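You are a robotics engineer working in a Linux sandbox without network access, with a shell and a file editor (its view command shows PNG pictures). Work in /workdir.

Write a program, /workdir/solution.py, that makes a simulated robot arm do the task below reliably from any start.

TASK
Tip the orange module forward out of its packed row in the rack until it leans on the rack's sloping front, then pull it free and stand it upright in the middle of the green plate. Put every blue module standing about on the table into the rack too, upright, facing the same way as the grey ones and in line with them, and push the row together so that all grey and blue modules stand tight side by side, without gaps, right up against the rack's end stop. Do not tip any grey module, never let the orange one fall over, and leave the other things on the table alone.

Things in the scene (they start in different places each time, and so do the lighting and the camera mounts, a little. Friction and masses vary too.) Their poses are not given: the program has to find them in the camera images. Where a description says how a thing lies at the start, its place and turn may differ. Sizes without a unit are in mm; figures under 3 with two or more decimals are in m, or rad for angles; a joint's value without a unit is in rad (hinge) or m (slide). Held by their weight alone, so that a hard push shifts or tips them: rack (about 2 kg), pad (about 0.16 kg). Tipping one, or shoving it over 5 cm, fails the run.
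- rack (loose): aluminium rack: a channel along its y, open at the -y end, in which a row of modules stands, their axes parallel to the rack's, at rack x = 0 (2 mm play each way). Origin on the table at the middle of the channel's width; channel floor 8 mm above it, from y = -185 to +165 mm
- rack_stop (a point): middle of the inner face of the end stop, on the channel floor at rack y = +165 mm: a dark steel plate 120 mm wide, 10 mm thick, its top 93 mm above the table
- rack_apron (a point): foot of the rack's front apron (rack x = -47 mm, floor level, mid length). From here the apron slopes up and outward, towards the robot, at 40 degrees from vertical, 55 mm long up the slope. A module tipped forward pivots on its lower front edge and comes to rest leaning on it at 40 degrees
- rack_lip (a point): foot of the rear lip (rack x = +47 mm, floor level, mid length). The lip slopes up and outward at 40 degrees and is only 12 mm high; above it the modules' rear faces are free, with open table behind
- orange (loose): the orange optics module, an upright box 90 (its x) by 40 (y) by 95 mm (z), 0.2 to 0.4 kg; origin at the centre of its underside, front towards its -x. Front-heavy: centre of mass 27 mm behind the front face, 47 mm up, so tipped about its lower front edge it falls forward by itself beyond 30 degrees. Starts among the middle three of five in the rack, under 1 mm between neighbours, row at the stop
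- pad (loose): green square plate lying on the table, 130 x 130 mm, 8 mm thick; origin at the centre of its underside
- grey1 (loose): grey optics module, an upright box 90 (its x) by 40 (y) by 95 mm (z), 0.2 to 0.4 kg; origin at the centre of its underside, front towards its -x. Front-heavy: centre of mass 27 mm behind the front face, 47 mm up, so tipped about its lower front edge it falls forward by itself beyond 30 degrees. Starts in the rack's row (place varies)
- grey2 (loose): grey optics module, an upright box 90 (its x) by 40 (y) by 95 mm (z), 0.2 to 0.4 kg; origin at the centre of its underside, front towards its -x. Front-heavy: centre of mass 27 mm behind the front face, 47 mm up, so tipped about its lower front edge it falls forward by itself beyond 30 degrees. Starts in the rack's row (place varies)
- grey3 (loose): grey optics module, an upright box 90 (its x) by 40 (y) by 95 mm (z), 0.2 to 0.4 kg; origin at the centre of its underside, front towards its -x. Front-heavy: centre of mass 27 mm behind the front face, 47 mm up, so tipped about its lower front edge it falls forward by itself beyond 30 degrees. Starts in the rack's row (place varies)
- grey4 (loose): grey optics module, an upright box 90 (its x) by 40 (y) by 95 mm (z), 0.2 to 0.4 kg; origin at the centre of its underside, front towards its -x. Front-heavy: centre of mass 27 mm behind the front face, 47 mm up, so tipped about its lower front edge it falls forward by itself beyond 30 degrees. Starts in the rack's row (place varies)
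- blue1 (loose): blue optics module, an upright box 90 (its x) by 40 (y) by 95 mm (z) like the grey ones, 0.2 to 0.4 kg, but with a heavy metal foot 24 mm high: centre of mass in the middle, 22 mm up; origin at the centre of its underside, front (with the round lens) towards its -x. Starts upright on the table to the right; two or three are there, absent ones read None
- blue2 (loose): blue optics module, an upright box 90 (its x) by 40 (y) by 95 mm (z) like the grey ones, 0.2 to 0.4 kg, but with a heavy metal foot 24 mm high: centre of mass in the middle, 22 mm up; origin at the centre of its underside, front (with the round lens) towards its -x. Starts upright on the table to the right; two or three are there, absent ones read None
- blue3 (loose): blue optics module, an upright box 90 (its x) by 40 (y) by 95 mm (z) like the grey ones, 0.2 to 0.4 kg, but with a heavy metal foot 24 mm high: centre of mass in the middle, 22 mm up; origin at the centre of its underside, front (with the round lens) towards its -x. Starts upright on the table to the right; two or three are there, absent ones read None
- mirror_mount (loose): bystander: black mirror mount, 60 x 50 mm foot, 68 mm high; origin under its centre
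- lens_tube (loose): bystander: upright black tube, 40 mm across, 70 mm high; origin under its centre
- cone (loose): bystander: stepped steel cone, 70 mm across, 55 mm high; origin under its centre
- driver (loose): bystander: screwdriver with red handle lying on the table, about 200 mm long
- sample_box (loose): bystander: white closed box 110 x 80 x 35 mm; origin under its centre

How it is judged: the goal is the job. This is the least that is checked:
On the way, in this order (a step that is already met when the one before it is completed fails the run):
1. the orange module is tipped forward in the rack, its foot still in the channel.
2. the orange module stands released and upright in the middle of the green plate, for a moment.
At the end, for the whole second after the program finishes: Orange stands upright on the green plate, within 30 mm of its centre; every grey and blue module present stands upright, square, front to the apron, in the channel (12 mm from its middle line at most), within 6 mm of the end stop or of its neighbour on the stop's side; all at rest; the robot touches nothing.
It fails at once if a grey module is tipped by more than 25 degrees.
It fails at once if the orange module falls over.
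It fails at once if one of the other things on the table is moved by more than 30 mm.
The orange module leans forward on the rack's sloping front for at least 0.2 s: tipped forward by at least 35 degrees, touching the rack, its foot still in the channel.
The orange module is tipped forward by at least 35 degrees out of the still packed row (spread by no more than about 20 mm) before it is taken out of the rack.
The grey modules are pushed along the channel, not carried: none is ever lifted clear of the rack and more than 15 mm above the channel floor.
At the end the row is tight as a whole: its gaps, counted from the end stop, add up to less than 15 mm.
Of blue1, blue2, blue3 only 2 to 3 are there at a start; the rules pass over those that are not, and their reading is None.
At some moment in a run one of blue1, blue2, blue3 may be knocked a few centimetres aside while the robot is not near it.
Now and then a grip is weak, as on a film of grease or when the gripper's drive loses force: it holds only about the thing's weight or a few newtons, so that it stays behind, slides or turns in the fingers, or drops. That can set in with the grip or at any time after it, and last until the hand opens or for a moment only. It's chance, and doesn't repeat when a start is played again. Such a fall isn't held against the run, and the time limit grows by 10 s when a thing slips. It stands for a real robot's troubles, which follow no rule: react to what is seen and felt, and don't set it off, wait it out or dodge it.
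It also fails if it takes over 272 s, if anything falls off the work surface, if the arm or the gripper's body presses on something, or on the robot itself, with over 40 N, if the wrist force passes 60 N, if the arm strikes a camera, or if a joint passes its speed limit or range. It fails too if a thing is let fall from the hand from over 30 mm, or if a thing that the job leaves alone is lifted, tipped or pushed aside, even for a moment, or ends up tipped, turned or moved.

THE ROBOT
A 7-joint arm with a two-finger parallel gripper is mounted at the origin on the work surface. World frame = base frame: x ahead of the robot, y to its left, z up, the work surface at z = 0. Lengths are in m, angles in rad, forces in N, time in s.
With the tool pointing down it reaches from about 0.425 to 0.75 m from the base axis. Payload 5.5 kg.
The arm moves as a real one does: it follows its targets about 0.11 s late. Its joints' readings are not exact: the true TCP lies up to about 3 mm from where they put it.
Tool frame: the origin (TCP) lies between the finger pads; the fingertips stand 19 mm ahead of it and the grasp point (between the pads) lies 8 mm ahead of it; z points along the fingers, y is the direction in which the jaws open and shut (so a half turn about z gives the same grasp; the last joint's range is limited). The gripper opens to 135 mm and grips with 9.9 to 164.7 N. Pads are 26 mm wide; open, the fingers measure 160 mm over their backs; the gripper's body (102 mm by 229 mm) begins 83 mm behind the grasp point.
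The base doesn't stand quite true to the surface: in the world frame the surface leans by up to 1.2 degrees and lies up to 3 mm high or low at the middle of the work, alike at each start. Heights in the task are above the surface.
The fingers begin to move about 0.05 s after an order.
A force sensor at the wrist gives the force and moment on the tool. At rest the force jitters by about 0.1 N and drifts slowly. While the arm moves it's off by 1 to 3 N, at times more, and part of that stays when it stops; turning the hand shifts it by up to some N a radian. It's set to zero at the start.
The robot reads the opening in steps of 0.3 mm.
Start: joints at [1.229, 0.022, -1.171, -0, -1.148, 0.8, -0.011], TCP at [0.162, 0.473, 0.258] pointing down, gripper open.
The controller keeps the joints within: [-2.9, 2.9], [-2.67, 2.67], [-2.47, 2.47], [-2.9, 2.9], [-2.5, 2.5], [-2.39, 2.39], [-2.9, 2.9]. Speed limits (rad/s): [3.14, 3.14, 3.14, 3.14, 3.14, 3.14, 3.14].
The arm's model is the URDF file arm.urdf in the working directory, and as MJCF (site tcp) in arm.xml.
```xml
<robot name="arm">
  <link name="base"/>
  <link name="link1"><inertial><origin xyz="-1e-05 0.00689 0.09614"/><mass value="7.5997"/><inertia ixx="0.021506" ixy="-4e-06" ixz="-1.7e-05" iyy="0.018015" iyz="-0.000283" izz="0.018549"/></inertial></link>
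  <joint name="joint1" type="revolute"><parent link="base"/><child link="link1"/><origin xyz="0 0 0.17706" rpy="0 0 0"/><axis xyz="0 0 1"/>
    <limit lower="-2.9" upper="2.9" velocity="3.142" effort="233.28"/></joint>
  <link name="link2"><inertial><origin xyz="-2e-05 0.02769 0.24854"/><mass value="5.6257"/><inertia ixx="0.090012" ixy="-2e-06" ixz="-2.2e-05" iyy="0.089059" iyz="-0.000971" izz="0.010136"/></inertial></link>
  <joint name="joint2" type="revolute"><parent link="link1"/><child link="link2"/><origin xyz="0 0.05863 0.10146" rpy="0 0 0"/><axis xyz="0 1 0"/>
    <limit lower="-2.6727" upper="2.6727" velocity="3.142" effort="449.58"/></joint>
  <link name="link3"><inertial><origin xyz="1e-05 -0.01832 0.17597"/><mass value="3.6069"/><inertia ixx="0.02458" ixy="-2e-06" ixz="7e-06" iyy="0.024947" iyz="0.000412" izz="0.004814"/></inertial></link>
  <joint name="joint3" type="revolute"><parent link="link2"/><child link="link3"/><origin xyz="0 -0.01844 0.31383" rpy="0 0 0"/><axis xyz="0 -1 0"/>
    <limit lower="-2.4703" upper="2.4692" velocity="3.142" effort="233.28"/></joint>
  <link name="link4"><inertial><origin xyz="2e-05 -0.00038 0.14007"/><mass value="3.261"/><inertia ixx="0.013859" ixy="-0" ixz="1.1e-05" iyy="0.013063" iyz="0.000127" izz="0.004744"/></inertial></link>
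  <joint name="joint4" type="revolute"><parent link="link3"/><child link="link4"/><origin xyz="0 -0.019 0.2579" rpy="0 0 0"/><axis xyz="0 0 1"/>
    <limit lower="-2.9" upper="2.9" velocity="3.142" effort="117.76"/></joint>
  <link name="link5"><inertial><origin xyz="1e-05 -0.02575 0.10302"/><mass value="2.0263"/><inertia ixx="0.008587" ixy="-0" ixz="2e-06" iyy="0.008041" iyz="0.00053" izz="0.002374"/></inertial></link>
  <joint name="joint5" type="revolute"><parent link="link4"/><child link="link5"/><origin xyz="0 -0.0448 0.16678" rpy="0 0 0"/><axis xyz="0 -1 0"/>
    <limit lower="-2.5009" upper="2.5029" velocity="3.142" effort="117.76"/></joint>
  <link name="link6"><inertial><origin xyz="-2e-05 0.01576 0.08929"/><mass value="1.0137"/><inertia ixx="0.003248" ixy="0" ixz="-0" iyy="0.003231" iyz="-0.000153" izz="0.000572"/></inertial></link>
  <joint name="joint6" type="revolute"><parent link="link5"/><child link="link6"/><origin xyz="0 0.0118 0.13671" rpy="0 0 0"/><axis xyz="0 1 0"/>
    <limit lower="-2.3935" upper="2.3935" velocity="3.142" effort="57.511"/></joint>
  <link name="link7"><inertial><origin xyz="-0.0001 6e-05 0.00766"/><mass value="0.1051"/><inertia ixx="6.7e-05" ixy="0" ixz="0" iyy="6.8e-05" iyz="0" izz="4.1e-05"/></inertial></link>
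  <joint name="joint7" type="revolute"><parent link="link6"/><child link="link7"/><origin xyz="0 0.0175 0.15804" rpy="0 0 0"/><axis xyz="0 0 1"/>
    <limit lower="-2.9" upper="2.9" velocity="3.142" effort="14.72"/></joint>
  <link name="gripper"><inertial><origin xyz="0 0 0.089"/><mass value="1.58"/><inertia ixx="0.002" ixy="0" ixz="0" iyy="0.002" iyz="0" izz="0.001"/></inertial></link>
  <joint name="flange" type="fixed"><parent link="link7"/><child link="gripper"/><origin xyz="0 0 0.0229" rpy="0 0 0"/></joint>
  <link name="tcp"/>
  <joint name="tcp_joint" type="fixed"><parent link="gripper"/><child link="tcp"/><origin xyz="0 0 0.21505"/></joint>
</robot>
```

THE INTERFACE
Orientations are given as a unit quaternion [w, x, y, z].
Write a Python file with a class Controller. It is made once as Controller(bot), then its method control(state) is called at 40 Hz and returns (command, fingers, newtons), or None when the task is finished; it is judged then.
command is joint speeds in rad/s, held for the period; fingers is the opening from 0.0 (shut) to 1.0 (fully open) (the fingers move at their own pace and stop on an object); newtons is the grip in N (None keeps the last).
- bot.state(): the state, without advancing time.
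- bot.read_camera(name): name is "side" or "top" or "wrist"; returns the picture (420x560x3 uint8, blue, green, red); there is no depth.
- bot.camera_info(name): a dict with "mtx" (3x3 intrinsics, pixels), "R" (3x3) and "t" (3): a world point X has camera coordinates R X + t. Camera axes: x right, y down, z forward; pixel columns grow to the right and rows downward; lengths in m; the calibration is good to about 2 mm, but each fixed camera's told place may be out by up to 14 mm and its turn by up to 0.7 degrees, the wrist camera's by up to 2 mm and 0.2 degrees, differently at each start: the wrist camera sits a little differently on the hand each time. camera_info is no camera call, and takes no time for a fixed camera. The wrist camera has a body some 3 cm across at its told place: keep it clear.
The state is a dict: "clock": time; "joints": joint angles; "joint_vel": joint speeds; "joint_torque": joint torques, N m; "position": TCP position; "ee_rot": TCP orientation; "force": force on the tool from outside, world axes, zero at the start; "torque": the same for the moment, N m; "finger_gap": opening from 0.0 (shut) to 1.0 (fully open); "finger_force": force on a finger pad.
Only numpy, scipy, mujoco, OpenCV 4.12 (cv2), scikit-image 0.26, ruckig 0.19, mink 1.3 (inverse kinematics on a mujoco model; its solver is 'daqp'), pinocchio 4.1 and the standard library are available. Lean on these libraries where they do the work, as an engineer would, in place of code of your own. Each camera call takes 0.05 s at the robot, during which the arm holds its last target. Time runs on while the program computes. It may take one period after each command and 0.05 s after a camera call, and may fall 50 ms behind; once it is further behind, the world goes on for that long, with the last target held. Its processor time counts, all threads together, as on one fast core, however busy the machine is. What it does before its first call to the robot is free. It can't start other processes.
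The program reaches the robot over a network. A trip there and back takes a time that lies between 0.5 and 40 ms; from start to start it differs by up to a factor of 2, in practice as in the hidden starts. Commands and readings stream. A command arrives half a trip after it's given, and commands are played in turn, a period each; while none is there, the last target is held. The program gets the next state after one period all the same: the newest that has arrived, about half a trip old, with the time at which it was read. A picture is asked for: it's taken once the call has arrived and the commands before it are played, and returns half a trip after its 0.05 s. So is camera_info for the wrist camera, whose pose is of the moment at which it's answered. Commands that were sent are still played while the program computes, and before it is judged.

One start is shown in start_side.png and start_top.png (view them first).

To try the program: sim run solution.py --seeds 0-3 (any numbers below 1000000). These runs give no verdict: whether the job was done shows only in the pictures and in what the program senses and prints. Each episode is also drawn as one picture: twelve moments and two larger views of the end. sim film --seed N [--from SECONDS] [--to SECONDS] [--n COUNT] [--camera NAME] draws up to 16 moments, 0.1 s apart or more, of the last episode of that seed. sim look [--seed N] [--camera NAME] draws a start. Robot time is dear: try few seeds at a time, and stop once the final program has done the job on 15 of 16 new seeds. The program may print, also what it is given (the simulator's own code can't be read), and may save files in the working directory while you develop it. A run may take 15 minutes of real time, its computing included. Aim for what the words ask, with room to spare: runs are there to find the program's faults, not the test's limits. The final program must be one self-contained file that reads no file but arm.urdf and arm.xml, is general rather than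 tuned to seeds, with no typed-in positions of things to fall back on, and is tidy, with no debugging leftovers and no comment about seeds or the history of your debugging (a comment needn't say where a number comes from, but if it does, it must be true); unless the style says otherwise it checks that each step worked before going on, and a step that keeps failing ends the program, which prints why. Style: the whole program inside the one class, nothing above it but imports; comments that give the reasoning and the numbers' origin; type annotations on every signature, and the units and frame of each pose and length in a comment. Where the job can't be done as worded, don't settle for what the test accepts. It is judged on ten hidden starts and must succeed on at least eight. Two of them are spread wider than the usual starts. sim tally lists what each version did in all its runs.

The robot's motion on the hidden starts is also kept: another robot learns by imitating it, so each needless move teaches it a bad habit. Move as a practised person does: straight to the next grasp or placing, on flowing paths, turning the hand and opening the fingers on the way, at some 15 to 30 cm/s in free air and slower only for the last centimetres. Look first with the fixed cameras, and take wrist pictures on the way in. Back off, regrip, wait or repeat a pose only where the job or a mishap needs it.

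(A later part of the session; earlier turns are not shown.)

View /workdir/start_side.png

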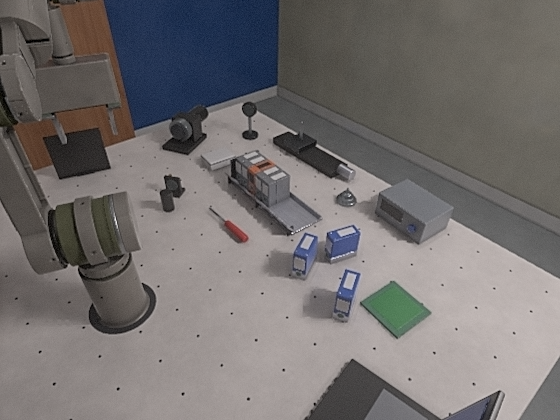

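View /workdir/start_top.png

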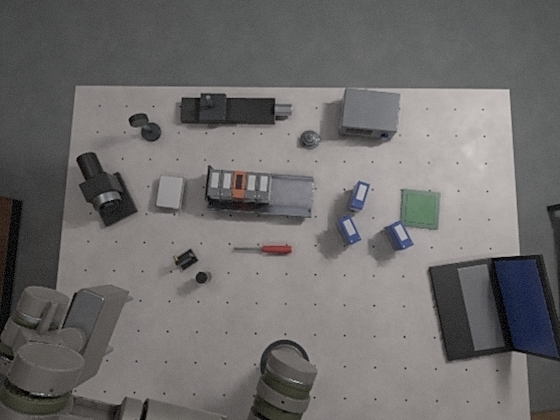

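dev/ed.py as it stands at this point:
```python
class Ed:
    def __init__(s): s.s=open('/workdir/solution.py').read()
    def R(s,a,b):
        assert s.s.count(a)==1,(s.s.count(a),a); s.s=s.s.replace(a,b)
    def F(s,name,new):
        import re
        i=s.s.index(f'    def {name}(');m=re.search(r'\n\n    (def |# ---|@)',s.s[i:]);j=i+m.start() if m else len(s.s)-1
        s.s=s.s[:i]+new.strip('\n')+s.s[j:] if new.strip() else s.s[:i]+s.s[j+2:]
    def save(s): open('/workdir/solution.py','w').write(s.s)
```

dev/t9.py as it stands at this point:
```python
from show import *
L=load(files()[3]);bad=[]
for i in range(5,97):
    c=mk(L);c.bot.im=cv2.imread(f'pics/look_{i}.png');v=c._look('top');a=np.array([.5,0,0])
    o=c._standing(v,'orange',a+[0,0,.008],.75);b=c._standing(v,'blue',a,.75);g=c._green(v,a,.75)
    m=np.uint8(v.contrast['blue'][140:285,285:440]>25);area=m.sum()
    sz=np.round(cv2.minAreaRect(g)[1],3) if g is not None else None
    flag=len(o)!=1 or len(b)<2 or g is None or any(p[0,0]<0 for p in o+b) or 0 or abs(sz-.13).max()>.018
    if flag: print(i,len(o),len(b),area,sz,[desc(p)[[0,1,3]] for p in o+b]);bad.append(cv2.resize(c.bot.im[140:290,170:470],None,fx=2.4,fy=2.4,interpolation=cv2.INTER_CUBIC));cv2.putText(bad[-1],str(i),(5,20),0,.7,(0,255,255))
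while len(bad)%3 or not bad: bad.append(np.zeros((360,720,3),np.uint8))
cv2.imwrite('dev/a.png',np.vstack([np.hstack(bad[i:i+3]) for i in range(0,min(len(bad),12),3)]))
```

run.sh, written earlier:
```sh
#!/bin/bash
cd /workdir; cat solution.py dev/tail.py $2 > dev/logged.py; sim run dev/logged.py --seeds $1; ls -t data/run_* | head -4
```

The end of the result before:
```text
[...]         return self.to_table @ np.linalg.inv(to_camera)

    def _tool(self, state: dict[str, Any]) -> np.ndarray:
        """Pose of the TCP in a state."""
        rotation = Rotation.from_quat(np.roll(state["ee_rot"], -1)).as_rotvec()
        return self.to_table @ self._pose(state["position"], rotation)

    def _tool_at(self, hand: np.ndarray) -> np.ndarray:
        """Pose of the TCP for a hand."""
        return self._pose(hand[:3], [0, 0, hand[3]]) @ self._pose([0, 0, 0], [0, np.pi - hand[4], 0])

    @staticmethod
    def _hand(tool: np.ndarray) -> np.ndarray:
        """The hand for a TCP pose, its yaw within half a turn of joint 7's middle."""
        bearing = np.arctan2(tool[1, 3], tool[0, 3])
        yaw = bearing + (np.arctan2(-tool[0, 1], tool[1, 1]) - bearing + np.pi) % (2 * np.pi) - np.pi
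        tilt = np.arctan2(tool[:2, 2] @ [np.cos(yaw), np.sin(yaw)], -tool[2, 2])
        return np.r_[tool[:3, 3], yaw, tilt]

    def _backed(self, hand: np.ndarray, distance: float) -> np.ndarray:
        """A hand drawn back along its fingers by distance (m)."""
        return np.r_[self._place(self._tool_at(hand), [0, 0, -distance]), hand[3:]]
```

```bash
cd /workdir; cat > dev/e12.py <<'E'
from ed import Ed
e=Ed();R=e.R;F=e.F
R("from typing import Any, Callable, Iterator, NamedTuple","from typing import Any, Callable, Generator, Iterator, NamedTuple")
R('''    the table frame: the world frame moved so that z = 0 is the work surface.
''','''    the table frame: the world frame moved so that z = 0 is the work surface. The row
    frame is that of the module at the end stop: -x to the apron, +y to the stop.
''')
R('''    PLATE = 0.130
    LEAN = np.radians(40)
    OPENING = 0.135
''','''    PLATE = 0.130      # side of the plate
    OPENING = 0.135    # of the gripper
''')
R('''    REACH = 0.75       # of the arm; a square this far to each side of AHEAD is searched
    AHEAD = np.array([0.5, 0.0, 0.0])
    DOWN = np.array([0.0, 0.0, -1.0])
''','''    REACH = 0.75       # of the arm, from the base axis
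    LEAN = np.radians(40)  # rad, the apron's slope

    AHEAD = np.array([0.5, 0.0, 0.0])  # m; fixed cameras are searched for REACH all round it
    DOWN = np.array([0.0, 0.0, -1.0])
''')
R("# N: ample for 0.4 kg, yet a jammed module slips before the wrist's limit","# N: ample for 0.4 kg, yet a jammed module should slip before the wrist's 60 N")
R('''        self.outlines = {colour: self._outline(colour) for colour in ("orange", "blue", "white", "black")}''','''        self.outlines = {key: self._outline(key) for key in ("orange", "blue", "white", "black")}''')
R("        self.opening = self.OPENING\n\n","        self.opening = self.OPENING    # m, as ordered\n\n")
R('''        self.lost: set[str] = set()
        self.done: list[str] = []
''','''        self.lost: set[str] = set()                # modules that have to be searched for
        self.done: list[str] = []                  # modules in place, in order
''')
F('_fetch','''
    def _fetch(self, name: str) -> Iterator[None]:
        """Goes to a module and grips it; the orange one is first tipped out of the row."""
        if name in self.lost:
            yield from self._search(name)
        if name == "orange" and self._on_plate(self.modules[name]):
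            self.done.append(name)
            return
        if name == "orange" and (self.row is None or self._packed(self.modules[name])):
            yield from self._tip()
        elif self._upright(self.modules[name]):
            yield from self._sight(name)
        grasp = self._plan(name)
        if self._upright(self.modules[name]):
            self.opening = grasp.width + 2 * self.SPARE
            yield from self._swoop(grasp.hand, grace=0.45, lead=0.0)
        else:
            grasp = yield from self._enter_slanted(grasp)
        yield from self._grip(grasp)
''')
F('_tip','''
    def _tip(self) -> Iterator[None]:
        """Pushes the orange module's rear with shut fingers until it falls on the apron.
        Shut, they are 25 mm thick and so pass between its neighbours."""
        # m: they come down 8 mm behind it, to 23 mm below its top. So high up, a third of
        # its weight tips it.
        gap, height = 0.008, 0.072
        above = self._finger(self.modules["orange"], gap, height, 0.0)
        above[2] = self.HOVER + 0.03  # from here the camera takes in the whole row
        yield from self._travel(above, 0.0, lead=0.28)
        if self.row is None:
            self._read_row(self._look("wrist"))
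        module = self._slot(self._in_row(self.modules["orange"])[1])
        yield from self._swoop(self._finger(module, gap, height, 0.0), grace=0.55, lead=0.25)
        yield from self._go(self._finger(module, 0.0, height, 0.0), 0.04, lead=0.22)
        # The finger follows the rear face round the pivot, creeping up it so that friction
        # helps the tipping. Past 30 degrees the module falls; 37 frees a pinched one too.
        self._start(lambda s: self._finger(module, 0.0, height + 0.008 * s, np.radians(37) * s), 0.08)
        self.modules["orange"] = self._tipped(module, self.LEAN)
        yield from self._until(0.2)
        yield from self._go(self._finger(module, 0.0, self.SIZE[2] + 0.022, self.LEAN), lead=0.3)
''')
F('_enter_slanted','''
    def _enter_slanted(self, grasp: Controller.Grasp) -> Generator[None, None, Controller.Grasp]:
        """Brings the fingers round a leaning or lying module; returns the grasp as made."""
        name, colour = grasp.name, self._colour(grasp.name)
        standoff = 0.058  # m back along the fingers, where their tips are 2 cm off the module
        before, opening = self._backed(grasp.hand, standoff), grasp.width + 2 * self.SPARE
        if np.linalg.norm(before[:3] - self.goal[:3]) > 0.1 or abs(before[3] - self.goal[3]) > 0.2:
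            yield from self._travel(np.r_[before[:2], self.HOVER, before[3:]], opening, lead=0.25)
        self.opening = opening
        yield from self._go(before, 0.2, lead=0.1)
        view, expected = self._look("wrist"), self.modules[name]
        seen, match = self._fit(view, colour, expected, "free", 20)
        # From above, a lying module's top and underside can look alike; from here not.
        if match < 0.5 or self._label_vote(view, colour, seen) < 0:
            seen = self._recognise(view, name)
        if seen is None:
            self.lost.add(name)
            raise self.Mishap("it is not seen from the side")
        self.modules[name] = seen
        square = np.abs(self._tool_at(grasp.hand)[:3, 1] @ seen[:3, :3]).max()
        if (min(seen[:3, 2] @ expected[:3, 2], square) < np.cos(np.radians(12))
                or (name == "orange" and self._packed(seen))):
            raise self.Mishap("it does not lean or lie as expected")
        print(f"{name} leans by {np.degrees(np.arccos(seen[2, 2])):.0f} degrees")
        hand = grasp.hand.copy()
        level = [0, 0, self._place(np.linalg.inv(expected), hand[:3])[2]]  # module frame
        hand[:3] += self._place(seen, level) - self._place(expected, level)
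        yield from self._go(self._backed(hand, standoff), lead=0.3)
        yield from self._go(hand, 0.15)
        return grasp._replace(hand=hand)
''')
F('_grip','''
    def _grip(self, grasp: Controller.Grasp) -> Iterator[None]:
        """Shuts the fingers as the arm arrives. The hand yields meanwhile, so that a module
        that cannot move, such as the orange one in its slot, is not pressed on anything."""
        yield from self._wait(0.2, lambda: np.linalg.norm(
            self._tool(self.state)[:3, 3] - self.goal[:3]) < 0.0015)
        self.opening = 0.0
        self.give, self.idle = self._tool_at(self.goal)[:3, :3], np.median(self.forces, axis=0)
        firm = yield from self._wait(0.6, lambda: self.state["finger_force"] > 0.7 * self.GRIP
                                     and self._gap() < grasp.width + 0.002)
        yield from self._wait(0.05)
        self.give = self.give[:, 1:2]  # from now on along the jaws only: the weight is to come
        if abs(self._gap() - grasp.width) > 0.005:
            self.lost.add(grasp.name)
            raise self.Mishap(f"the fingers closed to {self._gap() * 1e3:.0f} mm")
        if not firm:
            raise self.Mishap(f"the fingers press with only {self.state['finger_force']:.0f} N")
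        self.held = grasp
        self.in_hand = np.linalg.inv(self._tool_at(grasp.hand)) @ self.modules[grasp.name]
''')
F('_wait','''
    def _wait(self, seconds: float,
              ready: Callable[[], bool] | None = None) -> Generator[None, None, bool]:
        """Waits for seconds, or less if ready() comes true; returns whether it did."""
        for _ in range(round(seconds / self.PERIOD)):
            if ready is not None and ready():
                return True
            yield from self._tick()
        return False
''')
R('''        if short < 0.003:
            self.row[:3, 3] -= along * short  # follows the rack, should it have given way
        if not firm or short > 0.003:
            raise self.Mishap("the row is not tight yet")
        self.end = slot
''','''        if not firm or short > 0.003:
            # If it went well past its place the rack has given way, and the row frame follows.
            self.row[:3, 3] -= along * min(short + 0.003, 0.0)
            raise self.Mishap("the row is not known to be tight")
        self.row[:3, 3] -= along * short  # the touch is a better measure than the first picture
        self.end = slot
''')
R('''        print(f"{name} stands {short * 1e3:.1f} mm short of its place, stop felt: {firm}")
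''','')
R('''        self.end = slot
        self.done.append(name)
''','''        self.end = slot
        self.done.append(name)
        print(f"{name} is against the row, {abs(short) * 1e3:.1f} mm from where that was expected")
''')
F('_release','''
    def _release(self, name: str, outline: str,
                 expected: np.ndarray) -> Generator[None, None, np.ndarray]:
        """Opens the fingers; returns the pose in which the module then rests, measured
        with one of self.outlines near the pose expected."""
        self.give = np.zeros((3, 0))
        self.opening = self.held.width + 2 * self.SPARE
        self.held = None
        self.modules[name] = expected
        yield from self._wait(0.15)
        view, colour = self._look("wrist"), self._colour(name)
        seen, match = self._fit(view, outline, expected, "upright", 14)
        if outline != colour:  # fingers that slid along the row would show a grey one's label
            right = self._tint(view, colour, seen) > self.TINTED
        else:  # few of its edges are in sight, so they alone could match by chance
            right = self._overlap(self._mask(view, name), self._draw(view, colour, seen)) > 0.55
        if match < 0.6 or not right:
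            self.lost.add(name)
            raise self.Mishap("it does not rest between the fingers")
        self.modules[name] = seen
        return seen
''')
R("    TRIES = 8 ","    TINTED = 20    # grey levels of colour: measured about 10 on grey, 30 on the palest blue\n    TRIES = 8 ")
R('''            ahead = self._project(view, np.array([self._place(way, [-0.035, 0, 0.095]) for way in ways]))
            tints = cv2.remap(view.contrast[colour], np.float32([ahead]), None, cv2.INTER_LINEAR)[0]
            if tints.max() > 20:  # grey levels: a grey module has about 10, a pale blue one 30
''','''            tints = np.array([self._tint(view, colour, way) for way in ways])
            if tints.max() > self.TINTED:
''')
R('''    def _labelled(''','''    def _tint(self, view: Controller.View, colour: str, module: np.ndarray) -> float:
        """How much of a colour (grey levels) is on a module's top, ahead of the label."""
        pixel = self._project(view, self._place(module, [[-0.031, 0, self.SIZE[2]]]))
        return float(cv2.remap(view.contrast[colour], np.float32([pixel]), None, cv2.INTER_LINEAR)[0, 0])

    def _labelled(''')
R('''            above = np.r_[where[:2], 0.24, self.goal[3], 0]
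''','''            bearing = np.arctan2(where[1], where[0])
            yaw = np.clip(self.goal[3], bearing - 2.3, bearing + 2.3)  # well in joint 7's range
            above = np.r_[where[:2], self.HOVER + 0.05, yaw, 0]
''')
R("np.clip(reach, 0.40, 0.74)","np.clip(reach, 0.4, self.REACH)")
F('_review','''
    def _review(self) -> None:
        """A last look at the row, the plate and the table; what is amiss is taken up again."""
        wrist, top, side = (self._look(camera) for camera in ("wrist", "top", "side"))
        # The plate is measured afresh, so that the check does not rest on earlier pictures.
        plate = self._find_plate(top, self.plate[:3, 3], 0.2)
        self.plate = self.plate if plate is None else plate
        # The last module in its place means that there is no room for a gap before it.
        last, end = [name for name in self.done if name != "orange"][-1], self._slot(self.end)
        for name, place, slack, seen in (
                ("orange", self.plate, 0.022, self._standing(top, "orange", self.plate[:3, 3], 0.1)),
                (last, end, 0.006, self._labelled(wrist, end, 0.1))):
            if not any(self._apart(place, pose) < slack for pose in seen):
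                print(f"{name} is not seen where it belongs")
                self.done.remove(name)
                self.lost.add(name)
        # A blue module that glare hid from the first picture should show in one of these.
        for view in (top, side):
            for pose in self._standing(view, "blue", self.AHEAD, self.REACH):
                blues = [known for name, known in self.modules.items() if name != "orange"]
                if len(blues) < 3 and all(self._apart(pose, known) > 0.14 for known in blues):
                    self.modules[f"blue{len(blues) + 1}"] = pose
''')
R('''    def _in_channel(''','''    def _packed(self, module: np.ndarray) -> bool:
        """Whether a module is in its slot and not yet tipped as far as the apron."""
        return self._in_slot(module) and bool(module[2, 2] > np.cos(np.radians(36)))

    def _in_channel(''')
R("def _feel(self, direction: np.ndarray, travel: float, speed: float) -> Iterator[None]:","def _feel(self, direction: np.ndarray, travel: float, speed: float) -> Generator[None, None, bool]:")
F('_read_row','''
    def _read_row(self, view: Controller.View) -> None:
        """Measures the orange module and the packed row; the line through the five
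        labels gives the channel's direction far better than any one label."""
        guess = self.modules["orange"]
        seen = self._standing(view, "orange", guess[:3, 3], 0.1)
        if not seen:
            raise self.Mishap("the wrist camera does not show it")
        orange = seen[0]
        # The wrist camera is the more exact: the difference corrects all the top one saw.
        shift = (orange - guess)[:3, 3] * [1, 1, 0]
        self.top_shift += shift
        for pose in (self.plate, *self.modules.values()):
            pose[:3, 3] += shift
        self.modules["orange"] = orange
        self.homes = [pose[:3, 3].copy() for name, pose in self.modules.items() if name != "orange"]
        greys = [pose for pose in self._labelled(view, orange, 0.16)
                 if abs((pose[:3, 3] - orange[:3, 3]) @ orange[:3, 0]) < 0.01]
        if len(greys) != 4:
            raise self.Mishap(f"{len(greys)} grey modules are seen beside it")
        points = np.array([pose[:3, 3] for pose in (orange, *greys)])
        middle = points.mean(axis=0)
        along = np.linalg.svd(points[:, :2] - middle[:2])[2][0]
        along *= np.sign(along @ orange[:2, 1])
        first = middle + np.r_[along, 0] * ((points - middle)[:, :2] @ along).max()
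        self.row = self._pose(first, [0, 0, np.arctan2(-along[0], along[1])])
        self.end = min(self._in_row(pose)[1] for pose in greys)
''')
R('''        shift = self.plate[:2, :2] @ np.clip(0.0, *np.sort(bounds, axis=0))
        if np.ptp(local, axis=0).max() > 1.2 * self.PLATE:  # then not all of it is plate
            return np.zeros(2)
''','''        shift = self.plate[:2, :2] @ np.clip(0.0, *np.sort(bounds, axis=0))
''')
R('''        bounds = [local.max''','''        if np.ptp(local, axis=0).max() > 1.2 * self.PLATE:  # then not all of it is plate
            return np.zeros(2)
        bounds = [local.max''')
R('''            if other != name and self._colour(other) == colour:
                outline = self._project(view, self._place(pose, self._corners(0.0) * [1.08, 1.18, 1.03]))
''','''            corners = self._place(pose, self._corners(0.0) * [1.08, 1.18, 1.03])  # 3 mm wider
            ahead = ((corners - view.camera[:3, 3]) @ view.camera[:3, 2]).min() > 0.02
            if other != name and self._colour(other) == colour and ahead:
                outline = self._project(view, corners)
''')
R('''                pose, match = self._fit(view, "white", self._under_label(centre, self._yaw(like)), "upright", 5)
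''','''                guess = self._under_label(centre, self._yaw(like))
                pose, match = self._fit(view, "white", guess, "upright", 5)
''')
R('''        hands = [self._tool(before), self._tool(after)]
        tool = mink.SE3.from_matrix(hands[0]).interpolate(mink.SE3.from_matrix(hands[1]), share).as_matrix()
''','''        first, last = (mink.SE3.from_matrix(self._tool(state)) for state in (before, after))
        tool = first.interpolate(last, share).as_matrix()
''')
R('''            inner = after["finger_gap"]''','''            # A finger with room for the mount's error (m, tool frame); it thickens to the root.
            inner = after["finger_gap"]''')
R('''            slopes = np.stack([self._project(view, points + 1e-4 * e) - pixels for e in np.eye(3)], 2) / 1e-4
''','''            slopes = np.stack([self._project(view, points + 1e-4 * axis) - pixels
                               for axis in np.eye(3)], axis=2) / 1e-4
''')
R('''            for scale in (span, span / 3, span / 6):
                weighted = jacobian.T * (length / length.max())[edge] / (1 + ((offsets - jacobian @ step) / scale) ** 2)
''','''            for scale in (span, span / 3, span / 6):  # pixels; wrong edges weigh ever less
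                misfit = (offsets - jacobian @ step) / scale
                weighted = jacobian.T * (length / length.max())[edge] / (1 + misfit ** 2)
''')
R('''        profile = cv2.remap(view.contrast[colour], grid, None, cv2.INTER_LINEAR, borderMode=cv2.BORDER_REPLICATE)''','''        profile = cv2.remap(view.contrast[colour], grid, None, cv2.INTER_LINEAR)''')
R('''        inner = width / 2 + self.SPARE
''','''        # The gripper as boxes (m, tool frame), with the task sheet's sizes.
        inner = width / 2 + self.SPARE
''')
R('''            # Row frame: the stop's face is at y = 0.02 and the open end at -0.33.''','''            # Row, floor, lip and apron (m, row frame: the stop is at y = 0.02, the open end at -0.33).''')
R('''                area = cv2.contourArea(contour, oriented=True) * -self.CELL ** 2
''','''                # m^2, negative for a hole. The contour runs just inside the 50 x 22 mm label.
                area = cv2.contourArea(contour, oriented=True) * -self.CELL ** 2
''')
R('''        if score < 1.55:
''','''        if score < 1.55:  # an unmoved one mostly scores 1.7 or more
''')
R('''    def _yaw(pose: np.ndarray) -> float:
''','''    def _yaw(pose: np.ndarray) -> float:
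        """Heading of a pose's x axis, rad."""
''')
R('''    def _upright(module: np.ndarray) -> bool:
''','''    def _upright(module: np.ndarray) -> bool:
        """Whether a module stands, give or take a picture's error."""
''')
R('''    def _colour(name: str) -> str:
''','''    def _colour(name: str) -> str:
        """Of the module with a name."""
''')
R('''        if np.linalg.norm(self.forces[-1]) > 35:
            self.goal, self.moves = self._hand(self._tool(self.state)), []
            for _ in range(8):
                yield
''','''        if np.linalg.norm(self.forces[-1]) > 35:  # N: more than any step needs; 60 is the limit
            self.goal, self.moves = self._hand(self._tool(self.state)), []
            yield from self._rest()
''')
R('''        """Draws the open fingers off a module, then up to where they clear everything."""''','''        """Draws the open fingers off a module, then up until the TCP is 0.16 m high, which
        puts their tips 38 mm above the row."""''')
R('''        self.give = np.zeros((3, 0))
        try:
            if self.held is None:
                if self.opening == 0.0 and self._gap() > 0.03:
                    self.opening = min(self.OPENING, self._gap() + 2 * self.SPARE)
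                    yield from self._wait(0.2)
                yield from self._withdraw()
''','''        self.give = np.zeros((3, 0))
        if self.held is not None:
            return
        try:
            if self.opening == 0.0 and self._gap() > 0.03:  # shut on something unplanned
                self.opening = min(self.OPENING, self._gap() + 2 * self.SPARE)
                yield from self._wait(0.2)
            yield from self._withdraw()
''')
e.save()
E
python dev/e12.py; python dev/t9.py; awk 'length>110{print FILENAME":"FNR": "length}' solution.py; python -m pyflakes solution.py 2>&1 | head; rm data/run_17992182* data/run_17992197*; dev/run.sh 200-203
```

```text
seed 200: ran (37.42 s, 0.06 s of it while the program computed)
  peaks (forces smoothed over 0.04 s; joint_speed as a share of its limit): {'wrist_N': 11.82, 'joint_speed': 0.67}
  printed:
    orange leans by 42 degrees
    orange stands 1 mm off the plate's centre
    blue2 is against the row, 3.0 mm from where that was expected
    blue1 is against the row, 0.6 mm from where that was expected
    blue3 is against the row, 2.6 mm from where that was expected
    Done: the orange module is on the plate and the row is tight.
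seed 201: ran (31.3 s, 0.07 s of it while the program computed)
  peaks (forces smoothed over 0.04 s; joint_speed as a share of its limit): {'wrist_N': 10.73, 'joint_speed': 0.6}
  printed:
    orange leans by 42 degrees
    orange stands 1 mm off the plate's centre
    blue2 is against the row, 2.4 mm from where that was expected
    blue1 has slipped by 22 mm in the fingers
    blue1 is against the row, 0.4 mm from where that was expected
    Done: the orange module is on the plate and the row is tight.
seed 202: ran (31.38 s)
  peaks (forces smoothed over 0.04 s; joint_speed as a share of its limit): {'wrist_N': 10.94, 'joint_speed': 0.6}
  printed:
    orange leans by 44 degrees
    orange stands 1 mm off the plate's centre
    blue1 is against the row, 4.4 mm from where that was expected
    blue2 is against the row, 0.7 mm from where that was expected
    Done: the orange module is on the plate and the row is tight.
seed 203: ran (31.18 s, 0.06 s of it while the program computed)
  peaks (forces smoothed over 0.04 s; joint_speed as a share of its limit): {'wrist_N': 10.03, 'joint_speed': 0.62}
  printed:
    orange leans by 42 degrees
    orange stands 0 mm off the plate's centre
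    blue2 is against the row, 4.5 mm from where that was expected
    blue1 is against the row, 0.6 mm from where that was expected
    Done: the orange module is on the plate and the row is tight.
seed 200 drawn, picture: /workdir/pics/film_22_200.png
seed 201 drawn, picture: /workdir/pics/film_22_201.png
seed 202 drawn, picture: /workdir/pics/film_22_202.png
seed 203 drawn, picture: /workdir/pics/film_22_203.png
4 run
data/run_1799220556625535731.pkl
data/run_1799220556296819931.pkl
data/run_1799220556136086680.pkl
data/run_1799220556121516801.pkl
```

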